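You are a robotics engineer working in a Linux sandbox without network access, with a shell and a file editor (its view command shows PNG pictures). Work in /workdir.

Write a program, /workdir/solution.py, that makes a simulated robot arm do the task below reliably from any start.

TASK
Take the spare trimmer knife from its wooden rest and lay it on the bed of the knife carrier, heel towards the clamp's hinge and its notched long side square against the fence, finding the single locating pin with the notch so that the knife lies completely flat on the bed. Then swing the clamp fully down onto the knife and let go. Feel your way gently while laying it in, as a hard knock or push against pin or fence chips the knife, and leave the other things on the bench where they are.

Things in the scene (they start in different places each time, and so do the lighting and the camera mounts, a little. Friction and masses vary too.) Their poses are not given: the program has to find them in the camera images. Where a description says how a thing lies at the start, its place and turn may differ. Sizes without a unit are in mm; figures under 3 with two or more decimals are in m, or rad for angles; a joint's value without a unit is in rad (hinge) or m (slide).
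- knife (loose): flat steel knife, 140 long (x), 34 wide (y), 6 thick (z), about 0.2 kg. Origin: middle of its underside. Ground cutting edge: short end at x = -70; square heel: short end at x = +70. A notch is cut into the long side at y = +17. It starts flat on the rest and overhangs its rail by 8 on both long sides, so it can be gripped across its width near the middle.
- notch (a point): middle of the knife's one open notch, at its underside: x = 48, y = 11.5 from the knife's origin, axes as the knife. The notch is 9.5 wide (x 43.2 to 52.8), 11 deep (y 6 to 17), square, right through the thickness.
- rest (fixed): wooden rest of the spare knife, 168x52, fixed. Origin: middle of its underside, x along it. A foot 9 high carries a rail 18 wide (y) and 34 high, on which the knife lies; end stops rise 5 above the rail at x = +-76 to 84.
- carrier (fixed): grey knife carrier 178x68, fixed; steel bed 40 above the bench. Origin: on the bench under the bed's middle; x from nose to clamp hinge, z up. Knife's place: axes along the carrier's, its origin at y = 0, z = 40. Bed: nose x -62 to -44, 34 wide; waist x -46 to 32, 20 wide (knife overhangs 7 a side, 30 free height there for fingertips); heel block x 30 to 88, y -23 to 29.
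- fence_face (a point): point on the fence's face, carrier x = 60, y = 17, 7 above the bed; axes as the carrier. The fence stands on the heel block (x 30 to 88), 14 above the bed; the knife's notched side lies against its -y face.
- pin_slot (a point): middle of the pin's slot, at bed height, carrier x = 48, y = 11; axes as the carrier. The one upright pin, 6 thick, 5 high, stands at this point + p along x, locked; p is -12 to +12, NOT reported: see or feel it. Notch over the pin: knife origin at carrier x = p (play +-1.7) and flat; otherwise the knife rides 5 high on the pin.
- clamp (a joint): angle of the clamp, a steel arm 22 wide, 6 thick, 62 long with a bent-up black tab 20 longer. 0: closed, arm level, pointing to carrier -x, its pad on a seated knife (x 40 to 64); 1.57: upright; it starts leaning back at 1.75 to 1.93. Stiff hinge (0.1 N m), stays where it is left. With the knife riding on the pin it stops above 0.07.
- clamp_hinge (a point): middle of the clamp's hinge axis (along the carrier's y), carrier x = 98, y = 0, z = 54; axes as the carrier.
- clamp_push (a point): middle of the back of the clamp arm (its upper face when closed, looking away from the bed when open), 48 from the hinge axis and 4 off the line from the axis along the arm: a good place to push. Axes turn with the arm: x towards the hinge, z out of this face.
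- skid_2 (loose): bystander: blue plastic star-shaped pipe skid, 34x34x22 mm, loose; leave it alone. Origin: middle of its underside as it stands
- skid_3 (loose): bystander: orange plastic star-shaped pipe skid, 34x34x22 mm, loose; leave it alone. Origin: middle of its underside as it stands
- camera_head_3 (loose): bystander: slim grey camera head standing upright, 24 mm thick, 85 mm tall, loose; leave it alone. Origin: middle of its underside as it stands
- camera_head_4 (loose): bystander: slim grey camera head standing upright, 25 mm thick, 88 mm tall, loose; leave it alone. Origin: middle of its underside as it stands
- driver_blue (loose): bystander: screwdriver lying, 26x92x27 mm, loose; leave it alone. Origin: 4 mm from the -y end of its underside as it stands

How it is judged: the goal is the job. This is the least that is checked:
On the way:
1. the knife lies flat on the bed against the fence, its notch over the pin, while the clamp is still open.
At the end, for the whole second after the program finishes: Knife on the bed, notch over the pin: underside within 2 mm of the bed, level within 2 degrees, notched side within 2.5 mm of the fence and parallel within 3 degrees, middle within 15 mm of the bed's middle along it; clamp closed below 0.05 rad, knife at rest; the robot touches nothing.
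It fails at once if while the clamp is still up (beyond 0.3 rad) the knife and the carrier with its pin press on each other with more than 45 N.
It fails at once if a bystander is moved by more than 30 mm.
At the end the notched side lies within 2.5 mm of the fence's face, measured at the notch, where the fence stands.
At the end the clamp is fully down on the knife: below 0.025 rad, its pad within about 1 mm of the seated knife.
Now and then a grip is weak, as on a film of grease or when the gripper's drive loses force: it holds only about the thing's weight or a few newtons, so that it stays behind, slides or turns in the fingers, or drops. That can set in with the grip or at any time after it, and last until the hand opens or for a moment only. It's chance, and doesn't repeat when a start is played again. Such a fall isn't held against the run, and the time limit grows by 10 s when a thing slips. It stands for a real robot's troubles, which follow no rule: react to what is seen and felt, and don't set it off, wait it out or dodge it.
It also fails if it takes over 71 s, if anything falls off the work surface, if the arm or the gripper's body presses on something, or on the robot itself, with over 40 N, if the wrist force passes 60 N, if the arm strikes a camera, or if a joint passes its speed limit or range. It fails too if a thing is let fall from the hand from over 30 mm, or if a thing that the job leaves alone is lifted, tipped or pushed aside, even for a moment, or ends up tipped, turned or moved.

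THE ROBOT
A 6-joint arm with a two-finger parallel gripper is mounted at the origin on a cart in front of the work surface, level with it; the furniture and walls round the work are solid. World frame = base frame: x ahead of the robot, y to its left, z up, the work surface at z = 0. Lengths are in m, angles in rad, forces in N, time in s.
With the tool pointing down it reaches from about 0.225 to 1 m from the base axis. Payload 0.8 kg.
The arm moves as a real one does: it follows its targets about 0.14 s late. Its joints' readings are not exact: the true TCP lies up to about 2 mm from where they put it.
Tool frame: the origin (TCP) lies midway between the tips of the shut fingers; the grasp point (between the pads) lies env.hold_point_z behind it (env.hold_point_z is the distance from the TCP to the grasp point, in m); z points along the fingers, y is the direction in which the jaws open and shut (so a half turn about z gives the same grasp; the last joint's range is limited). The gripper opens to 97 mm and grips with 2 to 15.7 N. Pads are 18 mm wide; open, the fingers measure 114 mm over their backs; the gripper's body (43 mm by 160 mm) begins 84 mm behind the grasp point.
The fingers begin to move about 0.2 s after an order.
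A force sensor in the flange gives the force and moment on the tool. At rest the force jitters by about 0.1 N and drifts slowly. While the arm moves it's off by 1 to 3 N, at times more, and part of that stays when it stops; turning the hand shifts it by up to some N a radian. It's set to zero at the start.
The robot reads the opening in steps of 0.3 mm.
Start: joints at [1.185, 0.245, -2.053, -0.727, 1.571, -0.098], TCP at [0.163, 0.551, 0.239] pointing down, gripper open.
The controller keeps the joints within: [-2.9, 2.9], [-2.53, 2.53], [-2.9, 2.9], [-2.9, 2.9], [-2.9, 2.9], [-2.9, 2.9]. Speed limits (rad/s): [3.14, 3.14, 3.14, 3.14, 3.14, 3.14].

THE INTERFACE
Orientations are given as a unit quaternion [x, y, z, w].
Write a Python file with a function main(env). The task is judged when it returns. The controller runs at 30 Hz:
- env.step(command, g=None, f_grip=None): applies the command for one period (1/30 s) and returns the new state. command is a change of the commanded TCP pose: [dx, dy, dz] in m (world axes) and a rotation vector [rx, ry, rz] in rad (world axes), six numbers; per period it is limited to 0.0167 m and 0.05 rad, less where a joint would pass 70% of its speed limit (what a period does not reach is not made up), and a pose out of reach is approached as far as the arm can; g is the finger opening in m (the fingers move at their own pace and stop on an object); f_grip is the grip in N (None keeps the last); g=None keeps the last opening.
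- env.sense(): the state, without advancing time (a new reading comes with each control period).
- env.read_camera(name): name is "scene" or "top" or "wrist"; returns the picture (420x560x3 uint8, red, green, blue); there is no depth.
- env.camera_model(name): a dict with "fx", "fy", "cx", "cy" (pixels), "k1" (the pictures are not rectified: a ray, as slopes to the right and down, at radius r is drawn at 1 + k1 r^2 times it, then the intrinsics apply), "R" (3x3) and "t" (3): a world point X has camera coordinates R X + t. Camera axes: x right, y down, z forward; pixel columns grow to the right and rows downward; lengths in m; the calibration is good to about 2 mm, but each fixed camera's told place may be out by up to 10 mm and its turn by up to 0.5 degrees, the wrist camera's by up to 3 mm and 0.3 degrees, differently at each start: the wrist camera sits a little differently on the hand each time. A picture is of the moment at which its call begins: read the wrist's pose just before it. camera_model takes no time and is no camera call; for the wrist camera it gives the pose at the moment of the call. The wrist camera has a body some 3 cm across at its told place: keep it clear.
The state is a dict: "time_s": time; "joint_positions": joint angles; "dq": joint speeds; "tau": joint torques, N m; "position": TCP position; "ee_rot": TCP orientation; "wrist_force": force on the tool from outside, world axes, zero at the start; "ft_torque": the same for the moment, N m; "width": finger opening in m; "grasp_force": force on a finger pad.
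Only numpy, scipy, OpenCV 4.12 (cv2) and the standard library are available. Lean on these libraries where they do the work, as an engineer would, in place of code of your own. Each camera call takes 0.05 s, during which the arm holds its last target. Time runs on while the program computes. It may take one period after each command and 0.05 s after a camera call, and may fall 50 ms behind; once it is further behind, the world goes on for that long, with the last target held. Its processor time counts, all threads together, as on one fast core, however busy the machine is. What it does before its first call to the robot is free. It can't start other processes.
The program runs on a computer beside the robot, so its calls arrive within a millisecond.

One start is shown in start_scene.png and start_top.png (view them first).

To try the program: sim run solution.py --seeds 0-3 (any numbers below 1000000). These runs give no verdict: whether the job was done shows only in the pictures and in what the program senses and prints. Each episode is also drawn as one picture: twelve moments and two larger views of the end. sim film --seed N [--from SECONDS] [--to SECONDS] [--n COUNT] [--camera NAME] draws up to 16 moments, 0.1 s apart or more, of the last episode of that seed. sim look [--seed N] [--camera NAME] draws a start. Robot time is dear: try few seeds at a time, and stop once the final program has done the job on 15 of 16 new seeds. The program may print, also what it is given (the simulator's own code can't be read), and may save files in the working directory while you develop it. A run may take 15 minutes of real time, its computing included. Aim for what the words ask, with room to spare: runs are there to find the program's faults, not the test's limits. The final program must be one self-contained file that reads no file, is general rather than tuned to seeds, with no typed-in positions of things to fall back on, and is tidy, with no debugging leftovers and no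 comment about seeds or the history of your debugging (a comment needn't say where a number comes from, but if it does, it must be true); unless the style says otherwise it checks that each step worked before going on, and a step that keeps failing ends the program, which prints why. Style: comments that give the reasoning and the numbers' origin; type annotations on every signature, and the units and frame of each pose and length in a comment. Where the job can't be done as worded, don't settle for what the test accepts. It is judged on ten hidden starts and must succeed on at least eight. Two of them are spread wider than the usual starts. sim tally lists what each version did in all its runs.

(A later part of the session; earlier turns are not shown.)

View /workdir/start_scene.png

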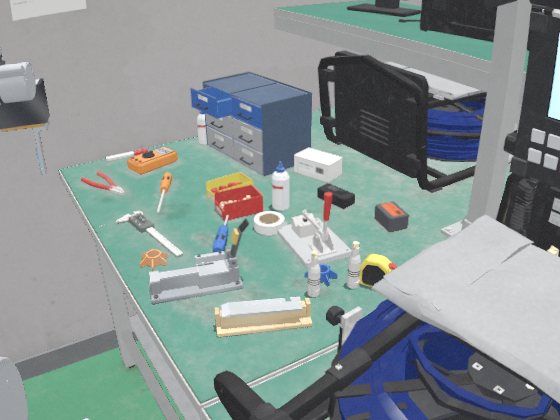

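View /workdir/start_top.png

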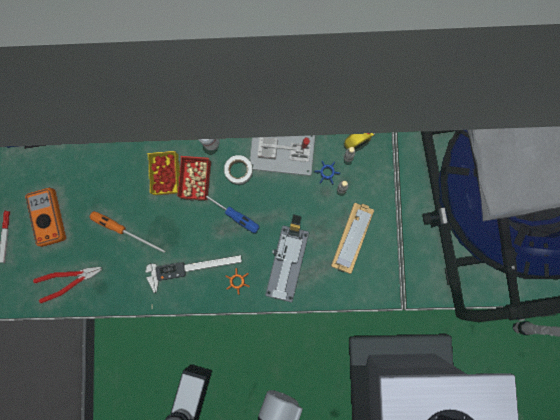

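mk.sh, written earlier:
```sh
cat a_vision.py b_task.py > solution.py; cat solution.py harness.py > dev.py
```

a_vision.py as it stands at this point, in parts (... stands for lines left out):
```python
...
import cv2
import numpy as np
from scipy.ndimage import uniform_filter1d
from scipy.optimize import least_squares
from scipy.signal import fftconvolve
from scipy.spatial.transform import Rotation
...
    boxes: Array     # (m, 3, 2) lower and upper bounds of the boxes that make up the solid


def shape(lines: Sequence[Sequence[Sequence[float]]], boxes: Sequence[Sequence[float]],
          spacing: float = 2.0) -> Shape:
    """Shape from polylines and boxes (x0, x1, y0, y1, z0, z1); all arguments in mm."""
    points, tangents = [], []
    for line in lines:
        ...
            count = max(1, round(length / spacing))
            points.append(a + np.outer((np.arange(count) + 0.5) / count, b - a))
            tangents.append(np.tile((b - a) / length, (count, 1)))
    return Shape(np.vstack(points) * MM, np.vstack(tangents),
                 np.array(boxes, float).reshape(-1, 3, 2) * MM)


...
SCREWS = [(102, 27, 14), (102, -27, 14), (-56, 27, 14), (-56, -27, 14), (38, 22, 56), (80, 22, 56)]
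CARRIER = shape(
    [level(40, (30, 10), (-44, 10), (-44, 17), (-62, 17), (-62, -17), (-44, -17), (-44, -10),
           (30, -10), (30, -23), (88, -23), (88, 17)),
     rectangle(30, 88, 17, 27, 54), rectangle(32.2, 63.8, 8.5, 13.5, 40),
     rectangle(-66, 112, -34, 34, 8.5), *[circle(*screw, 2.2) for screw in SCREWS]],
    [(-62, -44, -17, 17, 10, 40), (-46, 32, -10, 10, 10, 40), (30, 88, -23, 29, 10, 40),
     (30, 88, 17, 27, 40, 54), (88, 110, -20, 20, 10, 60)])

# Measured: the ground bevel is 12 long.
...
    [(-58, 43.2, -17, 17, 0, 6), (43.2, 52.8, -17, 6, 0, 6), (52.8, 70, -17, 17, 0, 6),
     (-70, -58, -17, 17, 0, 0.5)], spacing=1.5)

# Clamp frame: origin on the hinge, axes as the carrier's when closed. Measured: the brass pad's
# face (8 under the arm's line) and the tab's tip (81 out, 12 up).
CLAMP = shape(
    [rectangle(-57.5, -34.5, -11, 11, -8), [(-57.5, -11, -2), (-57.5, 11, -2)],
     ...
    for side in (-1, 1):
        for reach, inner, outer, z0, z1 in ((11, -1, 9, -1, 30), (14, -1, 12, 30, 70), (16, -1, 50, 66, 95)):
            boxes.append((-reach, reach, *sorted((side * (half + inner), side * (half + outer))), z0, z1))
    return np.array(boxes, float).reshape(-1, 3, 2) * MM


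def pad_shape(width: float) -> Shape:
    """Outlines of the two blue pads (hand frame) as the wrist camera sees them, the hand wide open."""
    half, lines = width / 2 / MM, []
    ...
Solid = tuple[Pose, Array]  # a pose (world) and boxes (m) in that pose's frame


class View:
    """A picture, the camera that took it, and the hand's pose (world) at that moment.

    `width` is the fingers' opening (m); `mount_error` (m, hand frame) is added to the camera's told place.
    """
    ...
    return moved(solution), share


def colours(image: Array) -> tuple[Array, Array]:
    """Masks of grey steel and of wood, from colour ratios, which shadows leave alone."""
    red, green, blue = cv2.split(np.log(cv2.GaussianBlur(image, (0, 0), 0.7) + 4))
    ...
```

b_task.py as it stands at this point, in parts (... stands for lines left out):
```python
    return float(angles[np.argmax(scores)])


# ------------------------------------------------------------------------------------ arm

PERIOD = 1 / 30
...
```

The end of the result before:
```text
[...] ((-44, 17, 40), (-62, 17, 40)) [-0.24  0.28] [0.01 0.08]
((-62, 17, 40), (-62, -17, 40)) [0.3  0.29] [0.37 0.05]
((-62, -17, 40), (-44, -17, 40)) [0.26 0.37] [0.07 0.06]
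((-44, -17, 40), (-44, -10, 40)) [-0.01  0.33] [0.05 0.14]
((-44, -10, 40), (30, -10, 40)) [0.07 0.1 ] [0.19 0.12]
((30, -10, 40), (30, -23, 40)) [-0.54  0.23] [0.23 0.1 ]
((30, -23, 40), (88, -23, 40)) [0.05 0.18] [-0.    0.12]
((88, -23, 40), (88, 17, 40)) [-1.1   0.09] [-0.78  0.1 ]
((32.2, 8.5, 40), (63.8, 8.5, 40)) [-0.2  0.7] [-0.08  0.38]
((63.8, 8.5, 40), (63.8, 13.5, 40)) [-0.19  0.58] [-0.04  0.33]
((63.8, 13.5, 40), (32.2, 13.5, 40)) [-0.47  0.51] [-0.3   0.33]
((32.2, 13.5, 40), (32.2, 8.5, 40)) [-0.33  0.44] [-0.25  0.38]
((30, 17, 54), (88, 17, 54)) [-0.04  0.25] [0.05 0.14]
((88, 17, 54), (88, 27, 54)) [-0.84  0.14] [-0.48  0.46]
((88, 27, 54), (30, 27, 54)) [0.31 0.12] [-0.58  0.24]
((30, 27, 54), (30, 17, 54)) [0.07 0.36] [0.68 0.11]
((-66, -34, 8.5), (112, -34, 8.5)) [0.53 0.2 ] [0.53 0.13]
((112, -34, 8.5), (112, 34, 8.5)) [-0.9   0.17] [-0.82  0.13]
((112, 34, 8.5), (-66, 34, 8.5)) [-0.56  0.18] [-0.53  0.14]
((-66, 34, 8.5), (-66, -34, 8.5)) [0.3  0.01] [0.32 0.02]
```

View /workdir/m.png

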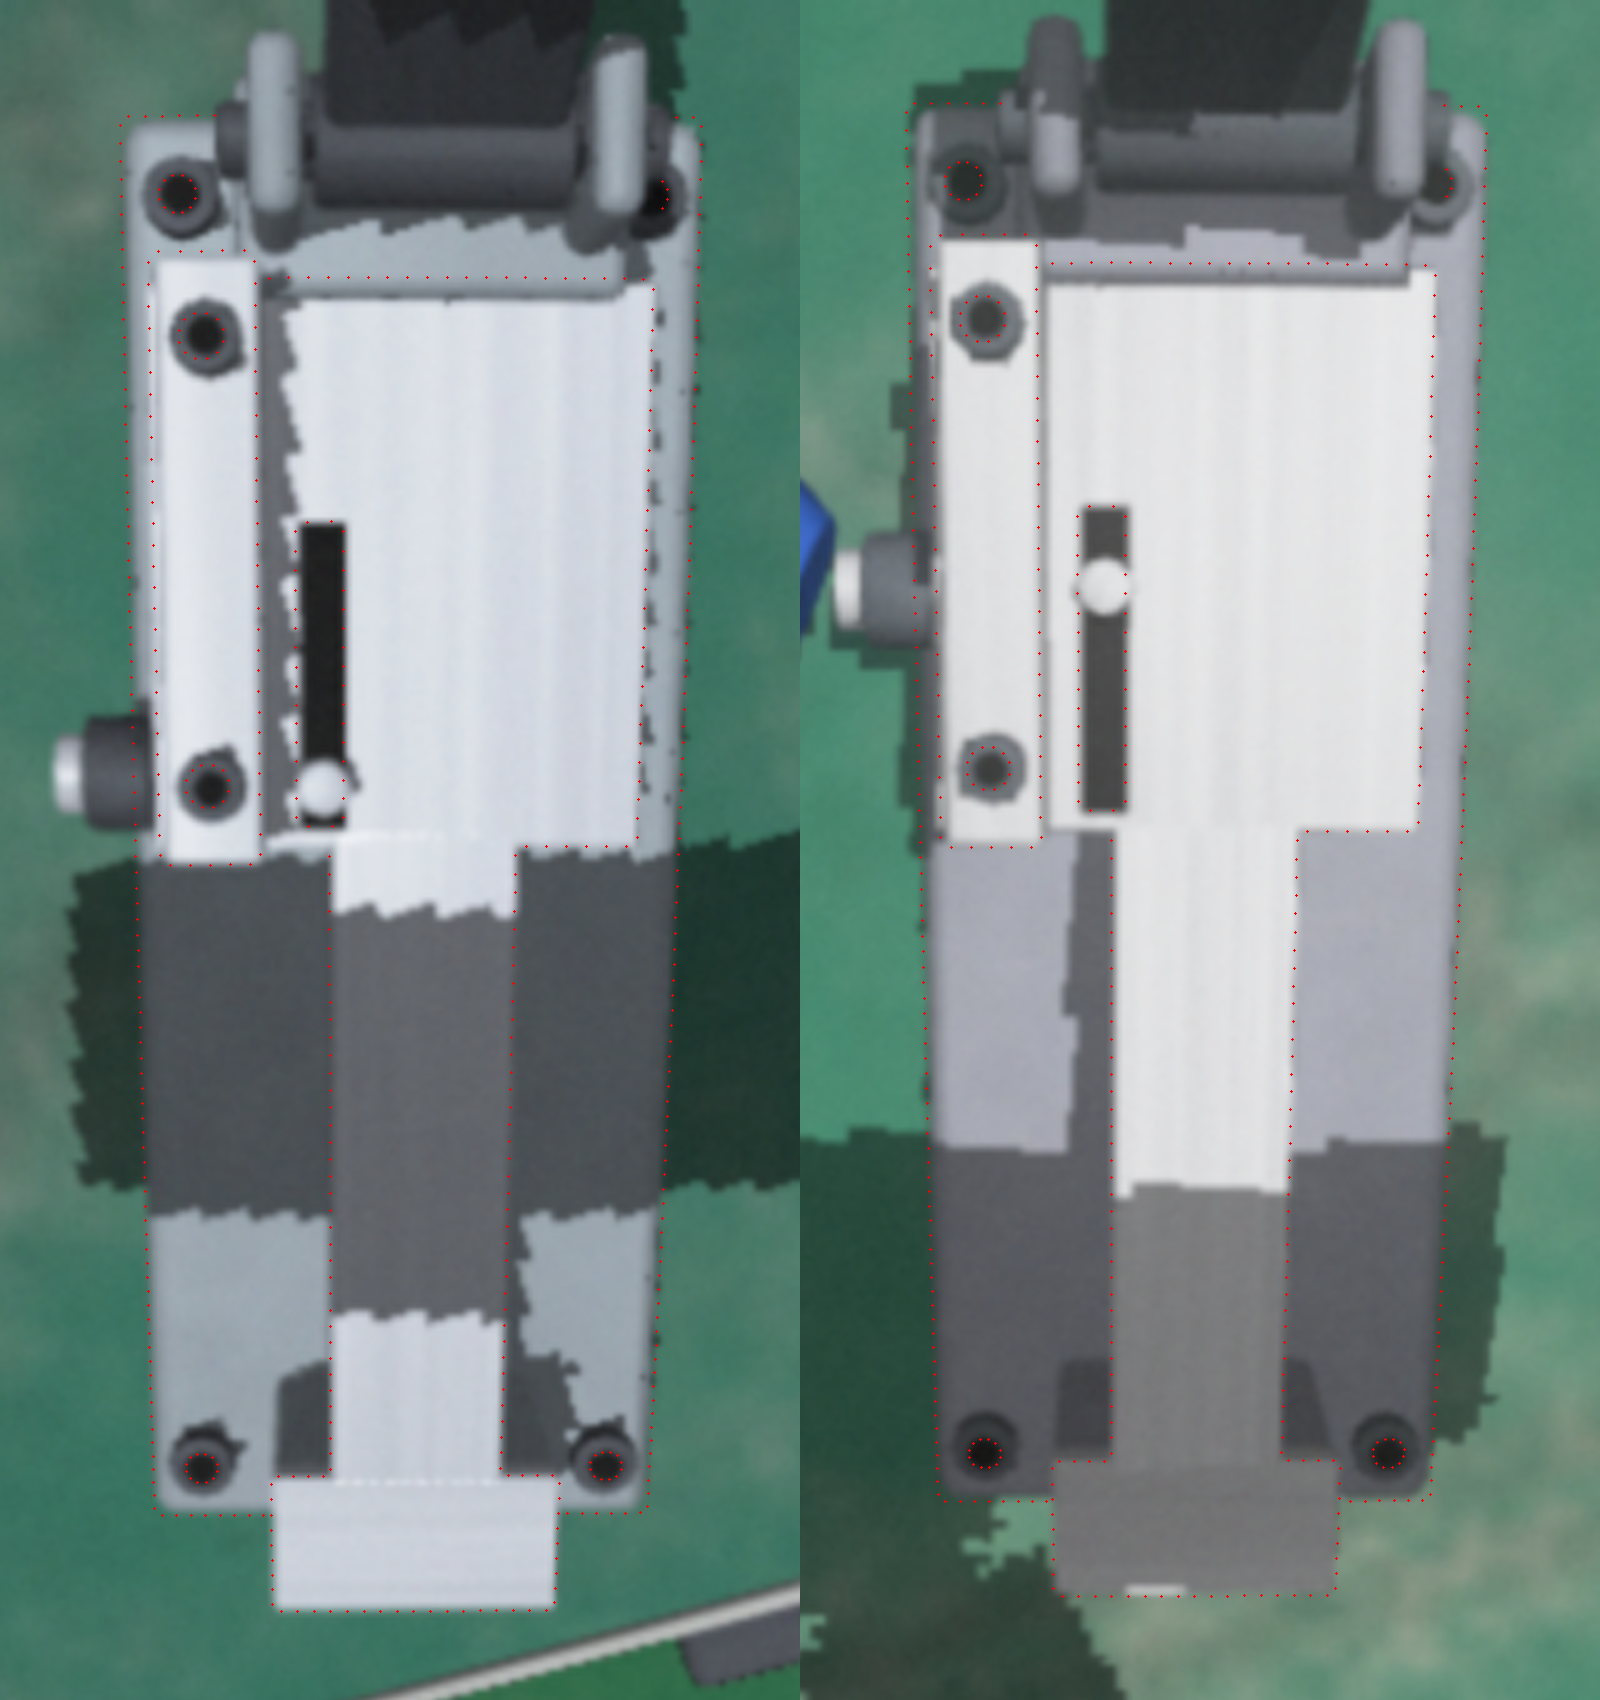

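```bash
cd /workdir; python3 - <<'E'
s=open('a_vision.py').read()
def rep(a,b):
    global s
    assert s.count(a)==1,a
    s=s.replace(a,b)
rep("(30, -10), (30, -23), (88, -23), (88, 17)),","(30, -10), (30, -23), (86, -23)),")
rep("rectangle(30, 88, 17, 27, 54), rectangle(32.2, 63.8, 8.5, 13.5, 40),","rectangle(30.2, 87.7, 17.1, 26.8, 54), rectangle(32.2, 63.8, 8.6, 13.4, 40),")
rep("rectangle(-66, 112, -34, 34, 8.5)","rectangle(-65.6, 111.4, -33.5, 33.5, 8.5)")
rep("(88, 110, -20, 20, 10, 60)])","""(86, 108, -20, 20, 10, 62), (-65.5, 111.3, -33.4, 33.4, 0, 8.5)])
# Room (m, carrier frame) taken by the open clamp at any of its angles, and by the pin's lock knob (measured).
CARRIER_FITTINGS = shape([[(0, 0, 0), (1, 0, 0)]], [(88, 146, -12, 12, 54, 138), (30, 66, 29, 45, 20, 38)]).boxes

REST = shape([rectangle(-83.5, 83.5, -25.5, 25.5, 8), rectangle(76, 84, -9, 9, 39), rectangle(-84, -76, -9, 9, 39)],
             [(-83.4, 83.4, -25.4, 25.4, 0, 8), (-84, 84, -9, 9, 0, 34), (76, 84, -9, 9, 0, 39), (-84, -76, -9, 9, 0, 39)])""")
rep("CARRIER_FITTINGS = shape([[(0, 0, 0), (1, 0, 0)]], [(88, 146, -12, 12, 54, 138), (30, 66, 29, 45, 20, 38)]).boxes","CARRIER_FITTINGS = solid([(88, 146, -12, 12, 54, 138), (30, 66, 29, 45, 20, 38)])")
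rep('''def shape(lines''','''def solid(boxes: Sequence[Sequence[float]]) -> Array:
    """Boxes given as (x0, x1, y0, y1, z0, z1) in mm, as an (m, 3, 2) array in m."""
    return np.array(boxes, float).reshape(-1, 3, 2) * MM


def shape(lines''')
rep('''"""Shape from polylines and boxes (x0, x1, y0, y1, z0, z1); all arguments in mm."""''','''"""Shape from polylines, sampled every `spacing`, and boxes; all arguments in mm."""''')
rep("""np.vstack(tangents),
                 np.array(boxes, float).reshape(-1, 3, 2) * MM)""","np.vstack(tangents), solid(boxes))")
rep("""    return np.array(boxes, float).reshape(-1, 3, 2) * MM


def pad""","""    return solid(boxes)


def pad""")
# multi-view fit
a=s.index("def fit("); b=s.index("def colours(")
s=s[:a]+'''def fit(views: Sequence[View], thing: Shape, guess: Pose, spread: Sequence[float],
        solids: Sequence[Solid] = (), reaches: Sequence[float] = (5, 3, 2)) -> tuple[Pose, float]:
    """Fit a shape's edges to pictures; returns the pose (world) and the share of its edges found.

    `spread` is how far each of pose()'s arguments may be off in the guess's frame (m, rad; 0 locks
    it). Each of `reaches` (pixels) is one round of looking for edges and solving.
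    """
    spread = np.array(spread, float)
    free = spread > 0

    def moved(scaled: Array) -> Pose:
        offset = np.zeros(6)
        offset[free] = scaled * spread[free]
        return guess @ pose(*offset)

    def misfit(scaled: Array) -> Array:
        trial = moved(scaled)
        across = [((view.project(apply(trial, points)) - edges) * normals).sum(-1)
                  for view, points, edges, normals in matches]
        return np.concatenate([*across, scaled])

    solution, share = np.zeros(free.sum()), 0.0
    for reach in reaches:
        frame, matches, expected = moved(solution), [], 0
        for view in views:
            seen = view.visible(apply(frame, thing.points), [*solids, (frame, thing.boxes)])
            if seen.any():
                points = thing.points[seen]
                pixels, normals = view.normals(apply(frame, points), thing.tangents[seen] @ frame[:3, :3].T)
                shifts, contrast = view.find_edges(pixels, normals, reach)
                clear = contrast > 0.05  # well above the pictures' noise
                matches.append((view, points[clear], (pixels + shifts[:, None] * normals)[clear], normals[clear]))
                expected += len(points)
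        if expected < 0.25 * len(thing.points):
            return frame, 0.0
        result = least_squares(misfit, solution, loss="cauchy", f_scale=reach / 5, ftol=1e-3, max_nfev=15)
        solution = result.x
        share = (np.abs(result.fun[:-len(solution)]) < 0.8).sum() / expected
    return moved(solution), float(share)


'''+s[b:]
rep("from scipy.optimize import least_squares","from scipy.optimize import differential_evolution, least_squares")
open('a_vision.py','w').write(s)

s=open('b_task.py').read()
s=s[:s.index("# ------------------------------------------------------------------------------------ arm")]
s+='''def find_loose_knife(views: Sequence[View], centre: Array, hunches: Sequence[Pose],
                     solids: Sequence[Solid]) -> tuple[Pose, float]:
    """Pose (world) of a knife lying anyhow near `centre` (m, world), and the share of its edges found.

    Level poses on a grid, and the `hunches` (world), are starting points; the best few are freed in
    all six degrees of freedom. Two views apart give the height and the tilt.
    """
    fields = [view.edge_field(2.0) for view in views]
    steels = [cv2.GaussianBlur(colours(view.image)[0], (0, 0), 2) for view in views]
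    outline = shape([rectangle(-70, 70, -17, 17, 5)], [], spacing=8)
    every = np.ones(len(outline.points), bool)
    face = np.array(list(product(steps(60, 20), (-10, 10), [6]))) * MM

    def cost(poses: Array) -> Array:
        middles = face @ poses[:, :3, :3].transpose(0, 2, 1) + poses[:, None, :3, 3]
        return -sum(match_scores(view, field, outline, poses, every)
                    + 0.4 * view.sample(view.project(middles), steel).mean(1)
                    for view, field, steel in zip(views, fields, steels))

    # Starting points: free-standing steel strips in each view, on the bench or propped up.
    starts = list(hunches)
    for view, height in product(views, (6 * MM, 30 * MM)):
        steel = colours(view.image)[0]
        strips = find_blocks(view, [(steel, [(138, 32, 1.0), (160, 54, -0.8)])], centre, 0.11, height, 2)
        starts += [strip @ pose(z=-KNIFE_THICKNESS) for strip in strips]
    distinct: list[Pose] = []
    for start in starts:
        offsets = [numbers(relative(other, start)) for other in distinct]
        if not any((np.abs(o[:3]) < (20 * MM, 8 * MM, 30 * MM)).all() and abs(np.sin(o[3])) < 0.2 for o in offsets):
            distinct.append(start)

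    reach = np.array([25 * MM, 16 * MM, 24 * MM, 16 * DEG, 28 * DEG, 35 * DEG])
    found = []
    for start in distinct:
        result = differential_evolution(lambda offsets: cost(poses_around(start, offsets.T)), np.c_[-reach, reach],
                                        strategy="randtobest1bin", popsize=15, maxiter=30, recombination=0.9,
                                        mutation=(0.4, 0.8), x0=np.zeros(6), polish=False, vectorized=True,
                                        updating="deferred", rng=0)
        found.append((result.fun, start @ pose(*result.x)))
    # The outline is symmetric; the notch and the bevel tell which way round, and which way up, it lies.
    ways = [pose(), pose(yaw=np.pi), pose(z=KNIFE_THICKNESS, roll=np.pi), pose(z=KNIFE_THICKNESS, yaw=np.pi, roll=np.pi)]
    fits = [fit(views, KNIFE if up else KNIFE_UNDERSIDE, frame @ way, FREE_SPREAD, solids)
            for _, frame in sorted(found, key=lambda item: item[0])[:2] for way, up in zip(ways, (1, 1, 0, 0))]
    return max(fits, key=lambda item: item[1])


def anything_stands(view: View, knife_path: Sequence[Pose], known: Sequence[Solid]) -> bool:
    """Whether the picture shows an unknown thing, not low blue plastic, where knife and fingers will sweep."""
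    local = np.array(list(product(steps(85, 5), steps(35, 5), [0]))) * MM
    cell = 4 * MM
    swept = np.unique(np.round(np.vstack([apply(frame, local)[:, :2] for frame in knife_path]) / cell), axis=0) * cell
    # A tall thing covers its own foot in the picture, and its own section at the carrying height.
    points = np.vstack([np.c_[swept, np.full(len(swept), z)] for z in (0, 60 * MM)])
    ground = view.eye + (points - view.eye) * (view.eye[2] / (view.eye[2] - points[:, 2:]))
    free = view.visible(ground, [(frame, boxes + np.array([-4, 4]) * MM) for frame, boxes in known])
    red, green, _ = np.log(view.sample(view.project(points)[None])[0] + 4).T
    return bool((free & (red - green > -0.12)).sum() * cell ** 2 > 200 * MM ** 2)


# ------------------------------------------------------------------------------------ arm

PERIOD = 1 / 30
LAG = 0.14       # s by which the arm follows its targets
CATCH_UP = 9     # periods until it has all but arrived
BUMP = 11.0      # N of change within 0.13 s that is a collision; moving and turning alone give up to 5
UP = np.array([0.0, 0.0, 1.0])


class Arm:
    """Guarded moves, fingers and pictures. All poses are the hand frame's, in the world."""

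    def __init__(self, env: Any) -> None:
        self.env = env
        self.state = env.sense()
        self.target = numbers(self.hand)  # what has been commanded, as the arguments of pose()
        self.mount_error = np.zeros(3)    # m, hand frame: the wrist camera's true less its told place

    @property
    def hand(self) -> Pose:
        """The measured pose."""
        tool = pose(*self.state["position"])
        tool[:3, :3] = Rotation.from_quat(self.state["ee_rot"]).as_matrix()
        return tool @ TOOL_TO_HAND

    @property
    def aim(self) -> Pose:
        """The commanded pose."""
        return pose(*self.target)

    def command(self, target: Array, width: float | None = None, grip: float | None = None) -> None:
        """One control period towards `target` (arguments of pose()), with an opening (m) and a grip (N)."""
        turn = Rotation.from_euler("ZYX", target[3:]) * Rotation.from_euler("ZYX", self.target[3:]).inv()
        self.state = self.env.step(np.r_[target[:3] - self.target[:3], turn.as_rotvec()], width, grip)
        self.target = target.copy()

    def nudge(self, shift: Array) -> None:
        """One control period with a small shift (m, world)."""
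        self.command(self.target + np.r_[shift, 0, 0, 0])

    def hold(self, periods: int = CATCH_UP) -> Array:
        """Stand still; returns the mean wrist force (N, world) over the later half of the time."""
        forces = []
        for _ in range(periods):
            self.command(self.target)
            forces.append(self.state["wrist_force"])
        return np.mean(forces[periods // 2:], axis=0)

    def follow(self, goals: Sequence[Pose], speed: float = 0.25, width: float | None = None,
               watch: Callable[[], None] | None = None) -> None:
        """Pass through poses at `speed` (m/s), rounding starts, corners and stops over a third of a second.

        `width` (m) is ordered on the way and `watch` is called every period. On a collision the
        arm goes back along its path and StepFailed is raised.
        """
        knots = [self.target]
        for goal in goals:
            knot = numbers(goal)
            # Yaw is counted from the arm's bearing, so the last joint never turns through its limit.
            knot[3] = bearing(goal) + wrapped(knot[3] - bearing(goal))
            knot[:3] += self.aim_error
            knots.append(knot)
        legs = np.diff(knots, axis=0)
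        turn_rate = 1.1  # rad/s, under the controller's 1.5
        durations = np.maximum(np.linalg.norm(legs[:, :3], axis=1) / speed,
                               np.linalg.norm(legs[:, 3:], axis=1) / turn_rate)
        times = np.r_[0, np.cumsum(durations + 1e-6)]
        clock = np.arange(-5, np.ceil(times[-1] / PERIOD) + 6) * PERIOD
        path = np.column_stack([np.interp(clock, times, column) for column in np.transpose(knots)])
        path = uniform_filter1d(path, 11, axis=0, mode="nearest")
        forces = [self.state["wrist_force"]] * 4
        for index, target in enumerate(path):
            self.command(target, width)
            forces.append(self.state["wrist_force"])
            if np.linalg.norm(forces[-1] - forces[-5]) > BUMP:
                for earlier in path[index::-1][1:16]:
                    self.command(earlier)
                raise StepFailed("the hand ran into something")
            if watch is not None:
                watch()

    def feel(self, direction: Array, distance: float, speed: float, force: float, zero: Array,
             lean: float | None = None) -> bool:
        """Creep along a unit `direction` (world) at `speed` (m/s) until `force` (N) pushes back.

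        `zero` is the force reading (N, world) in free air. Returns False after `distance` (m) with
        no contact. The joints stick, so the measured TCP is steered back to its line all the way;
        with `lean` the hand instead gives way vertically, to keep that upward force (N).
        """
        start = self.target[:3] - self.aim_error
        for _ in range(round((distance + 5 * MM) / speed / PERIOD)):
            felt = self.state["wrist_force"] - zero
            gone = self.state["position"] - start
            touched = -felt @ direction > force
            if touched or gone @ direction > distance:
                # The command is ahead of the arm; taking that back keeps the force from building up.
                self.nudge(-direction * speed * LAG)
                return bool(touched)
            steer = -1.5 * (gone - (gone @ direction) * direction)  # m/s; slow against the lag
            if lean is not None:
                steer[2] = 0.4 * MM * (felt[2] - lean)  # contact stiffness is about 7 N/mm (measured)
            self.nudge((direction * speed + steer) * PERIOD)
        return False

    def set_fingers(self, width: float, grip: float | None = None) -> float:
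        """Order an opening (m) and a grip (N), wait until the fingers stand and return their opening."""
        widths = []
        # The fingers start 0.2 s late, and the opening is read in steps of 0.3 mm.
        while len(widths) < 10 or (np.ptp(widths[-3:]) > 0.4 * MM and len(widths) < 75):
            self.command(self.target, width, grip)
            widths.append(self.state["width"])
        return widths[-1]

    def look(self, camera: str = "wrist") -> View:
        """Take a picture."""
        self.state = self.env.sense()
        model = self.env.camera_model(camera)
        error = self.mount_error if camera == "wrist" else np.zeros(3)
        return View(self.env.read_camera(camera), model, self.hand, self.state["width"], error)


def wrapped(angle: float) -> float:
    """An angle (rad) brought into -pi to pi."""
    return (angle + np.pi) % (2 * np.pi) - np.pi


def bearing(frame: Pose) -> float:
    """Direction (rad) from the robot's base to a pose (world)."""
    return float(np.arctan2(frame[1, 3], frame[0, 3]))


def upright(frame: Pose, z: float) -> Pose:
    """A level pose at height z (m, world) with the place and the yaw of `frame` (world)."""
    x, y, _, yaw, _, _ = numbers(frame)
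    return pose(x, y, z, yaw)


def collides(points: Array, solids: Sequence[Solid], margin: float) -> bool:
    """Whether any point (m, world) is within `margin` (m) of a solid."""
    for frame, boxes in solids:
        local = apply(np.linalg.inv(frame), points)[:, None]
        if ((local > boxes[..., 0] - margin) & (local < boxes[..., 1] + margin)).all(-1).any():
            return True
    return False


# ----------------------------------------------------------------------------------- task

# Heights of the TCP (m, world).
SURVEY_Z = 0.21  # the wrist camera sees the rest and the carrier together
TRAVEL_Z = 0.155  # the fingertips clear the open clamp, 138 mm high
LOOK_Z = 0.08    # close view, with the whole carrier or knife still in the picture
CLEAR_Z = 0.10   # the fingertips clear the tallest bystander, 88 mm high

GRIP_FORCE = 15.7    # N, all there is: steel comes to no harm
JAWS = 52 * MM       # opening that leaves 9 mm on each side of the knife
FENCE_GAP = 2.5 * MM  # the knife comes down this far from the fence; the notch is open to that side
HOVER = 17 * MM      # the knife's height over the bed for the last look: above the fence's 14 mm
FINE = 6 * MM        # m/s, the speed at which the knife meets bed, pin or fence
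ATTEMPTS = 4


class Slipped(StepFailed):
    """The knife has moved in the fingers or left them."""


def show(T):
    n = numbers(T)
    return np.round(np.r_[n[:3] / MM, n[3:] / DEG], 2).tolist()


class Job:
    """The task's steps. Poses are in the world frame unless a comment says otherwise."""

    def __init__(self, env: Any) -> None:
        self.arm = Arm(env)
        self.rest = self.carrier = self.seat = pose()  # seat: the knife's pose when it lies in place
        self.held = pose()  # the knife's pose in the hand frame
        self.overview: View | None = None

    def say(self, text: str) -> None:
        print(f"{self.arm.state['time_s']:5.1f} s  {text}")

    @property
    def fixtures(self) -> list[Solid]:
        """The fixed things that hide the knife or stand in the fingers' way."""
        return [(self.rest, REST.boxes), (self.carrier, CARRIER.boxes)]

    def go_over(self, frame: Pose, z: float, width: float | None = None) -> None:
        """Bring the empty hand, pointing down, to height z (m) over a pose, by way of the travel height."""
        way = [upright(frame, z)]
        if np.linalg.norm(frame[:2, 3] - self.arm.aim[:2, 3]) > 20 * MM:
            way = [upright(self.arm.aim, max(TRAVEL_Z, self.arm.target[2])), upright(frame, max(TRAVEL_Z, z)), *way]
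        self.arm.follow(way, width=width)
        self.arm.hold()

    def calibrate(self) -> None:
        """Find the wrist camera's mounting error from where it sees the pads, whose place is known."""
        view = self.arm.look()
        view.blinds = []
        pads = pad_shape(self.arm.state["width"])
        seen = search(view, pads, view.hand, [steps(4 * MM, MM)] * 2 + [steps(4 * MM, 2 * MM)] + [[0]] * 3)
        seen, share = fit([view], pads, seen, (3 * MM, 3 * MM, 3 * MM, 0, 0, 0))
        if share > 0.6:  # otherwise the told place, good to 3 mm, has to do
            self.arm.mount_error = -relative(view.hand, seen)[:3, 3]
        self.say(f"DBG mount {self.arm.mount_error / MM} {share:.2f}")

    def survey(self) -> Pose:
        """Find the rest and the carrier; returns the knife's pose, good to a mm or two."""
        arm = self.arm
        top = arm.look("top")
        # The top camera's picture is searched as far out as the arm reaches comfortably.
        rest = find_rests(top, np.array([0.6, top.eye[1]]), 0.45)[0]
        grid = [steps(15 * MM, 3 * MM), steps(9 * MM, 3 * MM), [0], steps(8 * DEG, 2 * DEG), [0], [0]]

        def best_way_round(view: View, thing: Shape, middle: Pose, origin_x: float) -> tuple[Pose, float]:
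            guesses = [middle @ pose(yaw=turn) @ pose(origin_x) for turn in (0, np.pi)]
            fits = [fit([view], thing, search(view, thing, guess, grid), LEVEL_SPREAD) for guess in guesses]
            self.say(f"DBG ways {[round(f[1], 2) for f in fits]}")
            return max(fits, key=lambda item: item[1])

        for candidate in find_carriers(top, rest[:2, 3], 0.33, count=3):
            arm.follow([pose(*(rest[:2, 3] + candidate[:2, 3]) / 2, SURVEY_Z)], speed=0.35)
            arm.hold()
            view = self.overview = arm.look()
            # The top camera's told pose is good for about 25 mm on the bench.
            middle = find_carriers(view, candidate[:2, 3], 0.05)[0]
            self.carrier, carrier_share = best_way_round(view, CARRIER, upright(middle, 0), -23 * MM)
            middle = find_rests(view, rest[:2, 3], 0.05)[0]
            knife, knife_share = best_way_round(view, KNIFE, middle, 0)
            if min(carrier_share, knife_share) > 0.55:
                guess = search(view, REST, upright(knife, 0), grid, [(knife, KNIFE.boxes)])
                self.rest, q = fit([view], REST, guess, LEVEL_SPREAD, [(knife, KNIFE.boxes)])
                self.say(f"DBG rest {show(relative(self.rest, knife))} {q:.2f}")
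                return knife
        raise StepFailed("the carrier and the knife on its rest were not both found")

    def inspect_carrier(self) -> None:
        """Measure the carrier and its pin from close by, at nearly the arm's pose for laying the knife in.

        The errors of the joints' readings and of the camera's mount are then the same for the pin
        and for the notch, and cancel.
        """
        for aside in (0, 8 * MM, -8 * MM):  # another try shifts the hand's shadow
            # The camera, 64 mm ahead of the TCP, comes to stand over the slot.
            self.go_over(self.carrier @ pose(-12 * MM, aside), LOOK_Z)
            view = self.arm.look()
            carrier, share = fit([view], CARRIER, self.carrier, LEVEL_SPREAD)
            shift, contrast = find_pin(view, carrier)
            self.say(f"DBG carrier {show(carrier)} {share:.2f} pin {shift / MM:.2f} {contrast:.1f}")
            if share > 0.5 and contrast > 1.5:
                self.carrier, self.seat = carrier, carrier @ pose(shift, 0, BED_Z)
                return
        raise StepFailed("the pin was not seen in its slot")

    def inspect_knife(self, guess: Pose) -> Pose:
        """Measure a knife that lies level near `guess` from close by; search for it if it is not there."""
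        self.go_over(guess, LOOK_Z, JAWS)
        view = self.arm.look()
        near = search(view, KNIFE, guess, [steps(6 * MM, 2 * MM)] * 2 + [[0], steps(3 * DEG, 1.5 * DEG), [0], [0]])
        knife, share = fit([view], KNIFE, near, LEVEL_SPREAD)
        self.say(f"DBG knife {show(knife)} {share:.2f} seat {show(relative(self.seat, knife))}")
        return knife if share > 0.55 else self.search_knife(guess)

    def search_knife(self, last: Pose) -> Pose:
        """Find a knife that has fallen from the pose `last`."""
        hunches = [upright(last, z) for z in (5 * MM, BED_Z)]
        for z in (TRAVEL_Z, SURVEY_Z):
            views = []
            for aside in (-45 * MM, 45 * MM):
                self.go_over(upright(last, 0) @ pose(-15 * MM, aside), z, width=0.097)
                views.append(self.arm.look())
            knife, share = find_loose_knife(views, last[:2, 3], hunches, self.fixtures)
            self.say(f"DBG loose {show(knife)} {share:.2f} seat {show(relative(self.seat, knife))} rest {show(relative(self.rest, knife))}")
            if share > 0.55:
                return knife
        raise StepFailed("the fallen knife was not found")

    def plan_grasp(self, knife: Pose) -> tuple[Pose, float]:
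        """The best hand pose and opening (m) for which the hand stays clear of the bench and the fixtures."""
        if knife[2, 2] < np.cos(40 * DEG):
            raise StepFailed("the knife lies on its edge or upside down, and this program cannot turn it over")
        if abs(wrapped(numbers(knife)[3] - bearing(knife))) > 2.6:
            raise StepFailed("the knife's heel points at the robot, beyond the last joint's range")
        solids = [*self.fixtures, (self.carrier, CARRIER_FITTINGS)]
        body = list(product((-21, 0, 21), steps(80, 10), [95])) + list(product((49, 64, 79), (-3, 12, 27), [139]))
        # In mm. Best is the middle, so the weight gives no torque, and deep in the pads, so a short
        # slip does not end in a drop. Beyond +6 a finger could meet the fence when laying in.
        for along, depth, opening in product((0, 6, -8, -16, -24, -32), (14, 8, 3, 0, -1.5), (52, 43)):
            across = np.linspace(17, opening / 2 + 6, 5)
            fingers = list(product((-9, 0, 9), np.r_[across, -across], (1, 5, 10, 20, 30, 45, 60)))
            hand = knife @ pose(along * MM, 0, -depth * MM)
            points = apply(hand, np.array(fingers + body) * MM)
            if points[:, 2].min() > -1.5 * MM and not collides(points, solids, 1 * MM):
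                return hand, opening * MM
        raise StepFailed("the knife lies where the fingers cannot get round it")

    def check_grip(self) -> None:
        """Raise Slipped unless the fingers stand at the knife's width."""
        if abs(self.arm.state["width"] - KNIFE_WIDTH) > 2 * MM:
            raise Slipped("the knife is not between the fingers")

    def measure_held(self) -> tuple[float, float]:
        """Update the knife's pose in the hand; returns how far it has slid (m) and how far it is tilted (rad)."""
        self.check_grip()
        view = self.arm.look()
        guess = view.hand @ self.held
        # The pads allow only sliding and pitching; the rest is the camera's own error.
        spread = (4 * MM, 0.7 * MM, 3 * MM, 0.3 * DEG, 2 * DEG, 0)
        grid = [steps(9 * MM, 3 * MM), [0], np.arange(-16, 5, 4) * MM, [0], steps(24 * DEG, 6 * DEG), [0]]
        (knife, share), (other, other_share) = (fit([view], KNIFE, start, spread)
                                                for start in (guess, search(view, KNIFE, guess, grid)))
        if other_share > share + 0.05:
            knife, share = other, other_share
        x, y, z, yaw, pitch, _ = numbers(relative(view.hand, knife))
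        self.say(f"DBG held {show(relative(view.hand, knife))} {share:.2f} {other_share:.2f}")
        if share < 0.45:
            raise Slipped("the knife is not where it should be in the hand")
        slid = z - self.held[2, 3]
        # One picture gives the depth to about 1.5 mm only, so small changes are taken for noise.
        self.held = pose(x, y, z if abs(slid) > 2.5 * MM else self.held[2, 3], yaw)
        return abs(slid), abs(pitch)

    def pick(self, knife: Pose) -> None:
        """Grip the knife and lift it a little, checking that it comes along."""
        arm = self.arm
        grasp, opening = self.plan_grasp(knife)
        self.say(f"DBG grasp {show(relative(knife, grasp))} {opening}")
        if np.linalg.norm(grasp[:2, 3] - arm.aim[:2, 3]) > 20 * MM:
            self.go_over(grasp @ pose(z=70 * MM), CLEAR_Z + 15 * MM, opening)
        # The fingertips stop above the knife's top, then feel their way: on the bench they touch down.
        above = max(-relative(knife, grasp)[2, 3], 0) + KNIFE_THICKNESS + 4 * MM
        arm.follow([grasp @ pose(z=above + 20 * MM), grasp @ pose(z=above)], speed=0.1, width=opening)
        if arm.feel(-grasp[:3, 2], above, 14 * MM, 4, arm.hold()):
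            arm.nudge(grasp[:3, 2] * MM)
        arm.set_fingers(0, GRIP_FORCE)
        self.held = relative(arm.hand, knife)
        self.say(f"DBG gripped {show(self.held)}")
        self.held = pose(self.held[0, 3], 0, self.held[2, 3])
        self.check_grip()
        arm.follow([pose(z=8 * MM) @ arm.aim], speed=0.05)
        arm.hold(5)
        slid, tilt = self.measure_held()
        if slid > 3.5 * MM or tilt > 5 * DEG:
            raise Slipped("the knife stayed behind or turned when lifted")

    def carry(self) -> None:
        """Take the knife to just above its seat, as low as is safe, so that a slip is a short fall."""
        arm = self.arm
        start = arm.aim @ self.held
        hover = self.seat @ pose(y=-FENCE_GAP, z=HOVER)
        # The heel is first drawn back to the seat's own x, so that it passes in front of the clamp.
        x, y, _ = relative(self.seat, start)[:3, 3]
        corner = self.seat @ pose(min(x, 0), 0.85 * y) if x > 0 else None
        track = [start, hover] if corner is None else [start, corner, hover]
        sweep = [pose(*knot) for a, b in zip(track, track[1:])
                 for knot in np.linspace(numbers(upright(a, 0)), numbers(upright(b, 0)), 12)]
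        known = [*self.fixtures, (self.carrier, CARRIER_FITTINGS), (self.rest @ pose(z=RAIL_Z), solid([(-76, 76, -21, 21, 0, 6)]))]
        tall = anything_stands(self.overview, sweep, known)
        # Low: the knife clears the fence's screws (56 mm) and the fingertips clear the bed.
        z = CLEAR_Z + self.held[2, 3] if tall else 67 * MM
        self.say(f"DBG carry at {z:.3f}")
        way = [pose(z=z - start[2, 3]) @ start, *(upright(frame, z) for frame in track), hover]
        arm.follow([frame @ np.linalg.inv(self.held) for frame in way], speed=0.2, watch=self.check_grip)
        arm.hold()

    def lay(self) -> None:
        """Lower the knife until it is felt on the bed, then slide it sideways until it is felt at the fence."""
        arm = self.arm
        # The picture puts the notch over the pin. Should the knife still come to ride on the pin,
        # it is lifted and tried a little to either side.
        for shift in (0, 0, 2.5 * MM, -2.5 * MM):
            if self.measure_held()[1] > 6 * DEG:
                raise Slipped("the knife has turned in the fingers")
            height = min(relative(self.seat, arm.hand @ self.held)[2, 3], HOVER)
            arm.follow([self.seat @ pose(shift, -FENCE_GAP, height) @ np.linalg.inv(self.held)], speed=0.03)
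            zero = arm.hold(5)
            touched = arm.feel(-UP, height + 3 * MM, FINE, 3, zero)
            self.say(f"DBG down {touched} {show(relative(self.seat, arm.hand @ self.held))}")
            arm.hold(3)
            self.measure_held()
            if relative(self.seat, arm.hand @ self.held)[2, 3] < 3 * MM:
                break
            self.say("the knife is not down on the bed; lifting it to try again")
            arm.follow([pose(z=6 * MM) @ arm.aim], speed=0.03)
            arm.hold()
        else:
            raise StepFailed("the notch did not find the pin")
        # 2.5 N upwards is the knife's own weight and a little more, so it slides easily.
        touched = arm.feel(self.seat[:3, 1], FENCE_GAP + 2.5 * MM, 4 * MM, 3.5, zero, lean=2.5)
        self.say(f"DBG fence {touched} {show(relative(self.seat, arm.hand @ self.held))}")
        arm.set_fingers(JAWS)

    def put_down(self) -> None:
        """Open the hand; whatever is still in it is first lowered until it rests on something."""
        arm = self.arm
        zero = arm.hold()
        if arm.state["width"] > 3 * MM and arm.state["grasp_force"] > 0.2:
            arm.feel(-UP, arm.target[2], 12 * MM, 4, zero)
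        arm.set_fingers(JAWS)
        arm.follow([arm.aim @ pose(z=25 * MM)], speed=0.1)

    def is_seated(self, knife: Pose) -> bool:
        """Whether the notch is round the pin (play 1.75 mm) and the knife flat and square at the fence."""
        local = relative(self.seat, knife)
        x, y, z = apply(local, NOTCH) - NOTCH
        _, _, _, yaw, pitch, roll = numbers(local)
        return bool(abs(x) < 1.9 * MM and abs(y) < 1.2 * MM and abs(z) < 4 * MM
                    and abs(yaw) < 1.5 * DEG and max(abs(pitch), abs(roll)) < 4 * DEG)

    def seat_knife(self, guess: Pose) -> None:
        """Pick the knife up from wherever it lies and lay it in, until it is seen to be seated."""
        knife = self.inspect_knife(guess)
        for _ in range(ATTEMPTS):
            try:
                self.pick(knife)
                self.carry()
                self.lay()
            except Slipped as trouble:
                self.say(str(trouble))
                last = self.arm.hand @ self.held
                self.put_down()
                knife = self.search_knife(last)
            else:
                knife = self.inspect_knife(self.seat)
            if self.is_seated(knife):
                return
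            self.say("the knife is not seated; taking it up again")
        raise StepFailed(f"the knife was not seated in {ATTEMPTS} attempts")

    def close_clamp(self) -> None:
        """Push the clamp over and down with the shut fingertips, then press it home."""
        arm = self.arm
        hinge = self.carrier @ pose(*HINGE)
        # Hinge frame. Leaning back at 2 rad the tab's tip is 47 mm behind the hinge and 68 mm above it;
        # the fingers, 10 mm to their front, come down behind that and stay above the bystanders.
        behind = hinge @ pose(62 * MM, 0, 54 * MM)
        # Their front edge then rides on the arm's back, 54 to 52 mm from the hinge, short of the tab.
        arc = [hinge @ pose(9 * MM - radius * np.cos(angle), 0, radius * np.sin(angle))
               for angle, radius in np.linspace((np.pi / 2, 54 * MM), (0.22, 52 * MM), 12)]
        for _ in range(2):
            arm.follow([upright(arm.aim, TRAVEL_Z), upright(behind, TRAVEL_Z)], width=0)
            arm.follow([behind], speed=0.08)
            zero = arm.hold(5)
            arm.follow(arc, speed=0.06)
            arm.hold(5)
            # 9 N at this radius is four times the hinge's friction: only the knife stops the clamp then.
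            pressed = arm.feel(-UP, 14 * MM, FINE, 9, zero)
            arm.hold(5)
            # Closed, the arm's back is 4 mm above the hinge; on a riding knife it is over 3 mm higher.
            excess = relative(hinge, arm.hand)[2, 3] - 4 * MM
            arm.follow([upright(arm.aim, LOOK_Z + 10 * MM)], speed=0.1)
            arm.follow([upright(self.carrier, LOOK_Z + 10 * MM)], width=JAWS)
            arm.hold()
            angle = find_clamp_angle(arm.look(), self.carrier)
            self.say(f"DBG clamp {pressed} {excess / MM:.2f} {angle:.2f}")
            if pressed and excess < 3 * MM:
                return
        raise StepFailed("the clamp did not close fully")


def main(env: Any) -> None:
    """Do the job, or print why it could not be done."""
    job = Job(env)
    try:
        job.calibrate()
        knife = job.survey()
        job.inspect_carrier()
        job.seat_knife(knife)
        job.close_clamp()
    except StepFailed as trouble:
        job.say(f"giving up: {trouble}")
    else:
        job.say("done: the knife is seated and the clamp is down")
'''
s=s.replace("            knot[:3] += self.aim_error\n","").replace("self.target[:3] - self.aim_error","self.target[:3].copy()")
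open('b_task.py','w').write(s)
s=open('a_vision.py').read()
rep('''
# Clamp frame:''','''KNIFE_UNDERSIDE = shape(
    [level(0, (43.2, 17), (-70, 17), (-70, -17), (70, -17), (70, 17), (52.8, 17), (52.8, 6), (43.2, 6), (43.2, 17))],
    KNIFE.boxes / MM, spacing=1.5)

# Clamp frame:''')
rep('''

class View:''','''# How far a first guess may be off, as the arguments of pose(): for a level thing, and for one lying anyhow.
LEVEL_SPREAD = (5 * MM, 5 * MM, 3 * MM, 3 * DEG, 0, 0)
FREE_SPREAD = (5 * MM, 5 * MM, 5 * MM, 3 * DEG, 5 * DEG, 8 * DEG)


class View:''')
open('a_vision.py','w').write(s)
E
sh mk.sh; sim run dev.py --seeds 0-3
```

```text
seed 0: ran (27.02 s, 0.47 s of it while the program computed)
  peaks (forces smoothed over 0.04 s; joint_speed as a share of its limit): {'wrist_N': 20.58, 'joint_speed': 0.34}
  printed:
    tag 10184
      0.0 s  DBG mount [ 3.07322914  0.86215647 -2.36674318] 0.91
      2.0 s  DBG ways [0.79, 0.3]
      2.0 s  DBG ways [0.93, 0.79]
      2.0 s  DBG rest [2.19, 1.28, 33.57, 2.41, 0.0, 0.0] 0.92
      3.9 s  DBG carrier [407.43, 222.82, -0.56, -16.16, 0.0, 0.0] 0.85 pin -11.35 5.9
      5.8 s  DBG knife [488.99, 349.09, 33.81, 10.91, 0.0, 0.0] 0.94 seat [54.55, 143.98, -5.63, 27.07, 0.0, 0.0]
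      5.8 s  DBG grasp [0.0, 0.0, -14.0, -0.0, 0.0, 0.0] 0.052000000000000005
      9.3 s  DBG gripped [0.52, 0.82, 15.46, 0.06, -0.02, 0.04]
     10.0 s  DBG held [0.46, 0.06, 14.04, 0.05, 0.41, -0.0] 0.92 0.92
     10.0 s  DBG carry at 0.115
     12.4 s  DBG held [0.5, -0.01, 13.46, -0.01, 0.6, 0.0] 0.84 0.84
     16.1 s  DBG down True [0.24, -2.51, 0.59, -0.07, -0.2, 0.04]
     16.2 s  DBG held [0.42, 0.03, 14.0, 0.06, 0.08, -0.0] 0.78 0.77
     16.9 s  DBG fence True [-0.98, -1.31, 0.51, -0.01, -0.21, -0.05]
     18.4 s  DBG knife [395.32, 225.44, 39.47, -16.11, 0.0, 0.0] 0.85 seat [-1.01, -0.86, 0.03, 0.05, 0.0, 0.0]
     25.7 s  giving up: the hand ran into something
seed 1: ran (27.6 s, 0.68 s of it while the program computed)
  peaks (forces smoothed over 0.04 s; joint_speed as a share of its limit): {'wrist_N': 15.34, 'joint_speed': 0.21}
  printed:
    tag 90166
      0.0 s  DBG mount [ 2.60381268 -2.17562946 -2.00940808] 0.91
      2.3 s  DBG ways [0.89, 0.42]
      2.3 s  DBG ways [0.98, 0.84]
      2.3 s  DBG rest [-0.3, -0.56, 32.53, -2.33, 0.0, 0.0] 0.92
      4.2 s  DBG carrier [483.17, 344.12, -0.78, 5.32, 0.0, 0.0] 0.87 pin 7.60 2.9
      6.3 s  DBG knife [535.27, 161.82, 33.61, 3.64, 0.0, 0.0] 0.94 seat [27.39, -186.34, -5.61, -1.67, 0.0, 0.0]
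      6.3 s  DBG grasp [0.0, 0.0, -14.0, 0.0, 0.0, 0.0] 0.052000000000000005
      9.7 s  DBG gripped [-0.07, -0.19, 14.64, -0.0, 0.04, 0.01]
     10.4 s  DBG held [0.11, -0.02, 13.64, -0.05, 0.75, 0.0] 0.92 0.92
     10.4 s  DBG carry at 0.115
     12.8 s  DBG held [0.58, 0.02, 13.63, 0.02, 0.58, -0.0] 0.83 0.59
     16.7 s  DBG down True [1.9, -2.55, 0.29, -0.1, -0.31, 0.07]
     16.8 s  DBG held [0.74, 0.0, 14.39, 0.25, -1.73, 0.0] 0.67 0.64
     17.4 s  DBG fence True [0.71, -0.22, 0.27, 0.14, -0.34, -0.02]
     18.9 s  DBG knife [490.61, 344.97, 39.79, 5.52, 0.0, 0.0] 0.68 seat [-0.11, 0.15, 0.57, 0.2, 0.0, 0.0]
     26.3 s  giving up: the hand ran into something
seed 2: ran (55.53 s, 0.98 s of it while the program computed)
  peaks (forces smoothed over 0.04 s; joint_speed as a share of its limit): {'wrist_N': 20.26, 'joint_speed': 0.35}
  printed:
    tag 74300
      0.0 s  DBG mount [ 3.86447732  0.26200995 -1.25133006] 0.86
      2.5 s  DBG ways [0.89, 0.48]
      2.5 s  DBG ways [0.97, 0.84]
      2.5 s  DBG rest [0.01, 0.15, 31.8, -0.5, 0.0, 0.0] 0.93
      4.3 s  DBG carrier [413.91, 179.47, -0.69, -13.84, 0.0, 0.0] 0.86 pin 3.90 9.6
      6.3 s  DBG knife [459.22, 312.92, 33.89, -39.54, 0.0, 0.0] 0.91 seat [8.19, 140.41, -5.42, -25.7, 0.0, 0.0]
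      6.3 s  DBG grasp [0.0, -0.0, -14.0, -0.0, 0.0, 0.0] 0.052000000000000005
      9.7 s  DBG gripped [-0.37, 0.91, 15.37, -0.01, 0.08, 0.14]
     10.4 s  DBG held [-0.45, -0.02, 13.93, 0.08, -0.99, 0.0] 0.89 0.89
     10.4 s  DBG carry at 0.115
     12.9 s  DBG held [-0.81, 0.12, 7.72, -0.18, -0.04, 0.0] 0.84 0.83
     15.9 s  DBG down True [-0.21, -2.89, -0.46, -0.03, -0.09, -0.01]
     16.0 s  DBG held [-0.87, 0.1, 7.56, -0.24, 0.66, 0.0] 0.67 0.56
     17.4 s  DBG fence True [-0.99, 0.21, 1.28, -0.18, 0.13, -0.33]
     18.8 s  DBG knife [417.71, 179.48, 39.59, -15.6, 0.0, 0.0] 0.80 seat [-0.21, 0.92, 0.28, -1.77, 0.0, 0.0]
     18.8 s  the knife is not seated; taking it up again
     18.8 s  DBG grasp [0.0, 0.0, -14.0, -0.0, 0.0, 0.0] 0.052000000000000005
     22.3 s  DBG gripped [0.27, 0.33, 15.47, 0.04, 0.05, 0.04]
     23.0 s  DBG held [0.41, 0.01, 14.14, -0.01, -0.32, 0.0] 0.86 0.86
     23.0 s  DBG carry at 0.115
     24.4 s  DBG held [0.43, 0.03, 14.33, 0.0, -0.54, 0.0] 0.88 0.82
     28.1 s  DBG down True [0.06, -2.5, 0.28, -0.05, -0.17, 0.03]
     28.2 s  DBG held [0.5, 0.11, 14.56, 0.18, -1.03, -0.0] 0.83 0.83
     28.9 s  DBG fence True [-0.63, -1.36, 0.19, 0.11, -0.18, -0.08]
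     30.3 s  DBG knife [416.48, 177.49, 39.55, -13.92, 0.0, 0.0] 0.80 seat [-0.92, -1.3, 0.24, -0.08, 0.0, 0.0]
     30.3 s  the knife is not seated; taking it up again
     30.3 s  DBG grasp [0.0, -0.0, -14.0, 0.0, 0.0, 0.0] 0.052000000000000005
     33.8 s  DBG gripped [0.2, 0.42, 15.47, 0.03, 0.05, 0.04]
     34.5 s  DBG held [0.27, 0.22, 15.17, -0.18, 0.56, 0.0] 0.87 0.87
     34.5 s  DBG carry at 0.115
     35.9 s  DBG held [0.44, 0.11, 14.68, 0.15, -0.92, -0.0] 0.86 0.78
     39.6 s  DBG down True [-0.04, -2.42, 0.24, -0.02, -0.16, 0.02]
     39.7 s  DBG held [0.37, 0.12, 14.73, 0.16, -0.75, 0.0] 0.80 0.80
     41.2 s  DBG fence True [-1.25, 0.41, 1.9, -0.12, 0.23, -0.31]
     42.6 s  DBG knife [417.32, 179.64, 39.63, -15.96, 0.0, 0.0] 0.80 seat [-0.62, 0.98, 0.32, -2.12, 0.0, 0.0]
     42.6 s  the knife is not seated; taking it up again
     42.6 s  DBG grasp [0.0, 0.0, -14.0, 0.0, 0.0, 0.0] 0.052000000000000005
     46.1 s  DBG gripped [0.69, -0.08, 15.5, -0.1, 0.06, 0.08]
     46.8 s  DBG held [0.72, 0.06, 14.45, -0.12, -0.26, 0.0] 0.87 0.87
     46.8 s  DBG carry at 0.115
     48.2 s  DBG held [0.77, 0.08, 14.52, -0.11, -0.44, -0.0] 0.85 0.85
     51.9 s  DBG down True [0.16, -2.59, 0.32, -0.01, -0.17, 0.04]
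     52.0 s  DBG held [0.57, 0.24, 15.23, -0.19, 0.4, 0.0] 0.82 0.82
     52.8 s  DBG fence True [-0.27, -2.17, 0.23, -0.26, -0.25, -0.2]
     54.2 s  DBG knife [416.97, 176.45, 39.76, -13.93, 0.0, 0.0] 0.81 seat [-0.21, -2.2, 0.45, -0.09, 0.0, 0.0]
     54.2 s  the knife is not seated; taking it up again
     54.2 s  giving up: the knife was not seated in 4 attempts
seed 3: ran (26.07 s, 0.78 s of it while the program computed)
  peaks (forces smoothed over 0.04 s; joint_speed as a share of its limit): {'wrist_N': 14.99, 'joint_speed': 0.21}
  printed:
    tag 26883
      0.0 s  DBG mount [ 1.32695188 -0.01761799 -2.82783138] 0.89
      2.5 s  DBG ways [0.87, 0.39]
      2.5 s  DBG ways [0.83, 0.68]
      2.5 s  DBG rest [-2.43, -0.9, 35.15, -0.12, 0.0, 0.0] 0.79
      4.2 s  DBG carrier [489.08, 351.37, -1.1, 3.24, 0.0, 0.0] 0.80 pin 2.00 5.2
      6.1 s  DBG knife [487.82, 217.31, 33.64, -3.06, 0.0, 0.0] 0.94 seat [-10.84, -133.77, -5.26, -6.3, 0.0, 0.0]
      6.1 s  DBG grasp [0.0, -0.0, -14.0, 0.0, 0.0, 0.0] 0.052000000000000005
      9.6 s  DBG gripped [0.13, 0.2, 15.22, 0.02, 0.01, 0.05]
     10.3 s  DBG held [0.09, -0.11, 12.96, -0.01, 3.3, -0.0] 0.80 0.79
     10.3 s  DBG carry at 0.067
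     11.8 s  DBG held [0.27, -0.05, 9.06, 0.22, -0.1, -0.0] 0.80 0.80
     14.8 s  DBG down True [-0.67, -3.8, -1.05, 0.01, -0.06, -0.05]
     14.9 s  DBG held [0.19, -0.08, 9.55, -0.18, 0.18, 0.0] 0.72 0.53
     15.9 s  DBG fence True [0.54, -0.12, -1.04, -0.51, -0.2, -0.12]
     17.4 s  DBG knife [491.54, 351.97, 39.55, 2.74, 0.0, 0.0] 0.71 seat [0.5, 0.46, 0.65, -0.5, 0.0, 0.0]
     24.8 s  giving up: the hand ran into something
seed 0 drawn, picture: /workdir/pics/film_8_0.png
seed 1 drawn, picture: /workdir/pics/film_8_1.png
seed 2 drawn, picture: /workdir/pics/film_8_2.png
seed 3 drawn, picture: /workdir/pics/film_8_3.png
4 run
```

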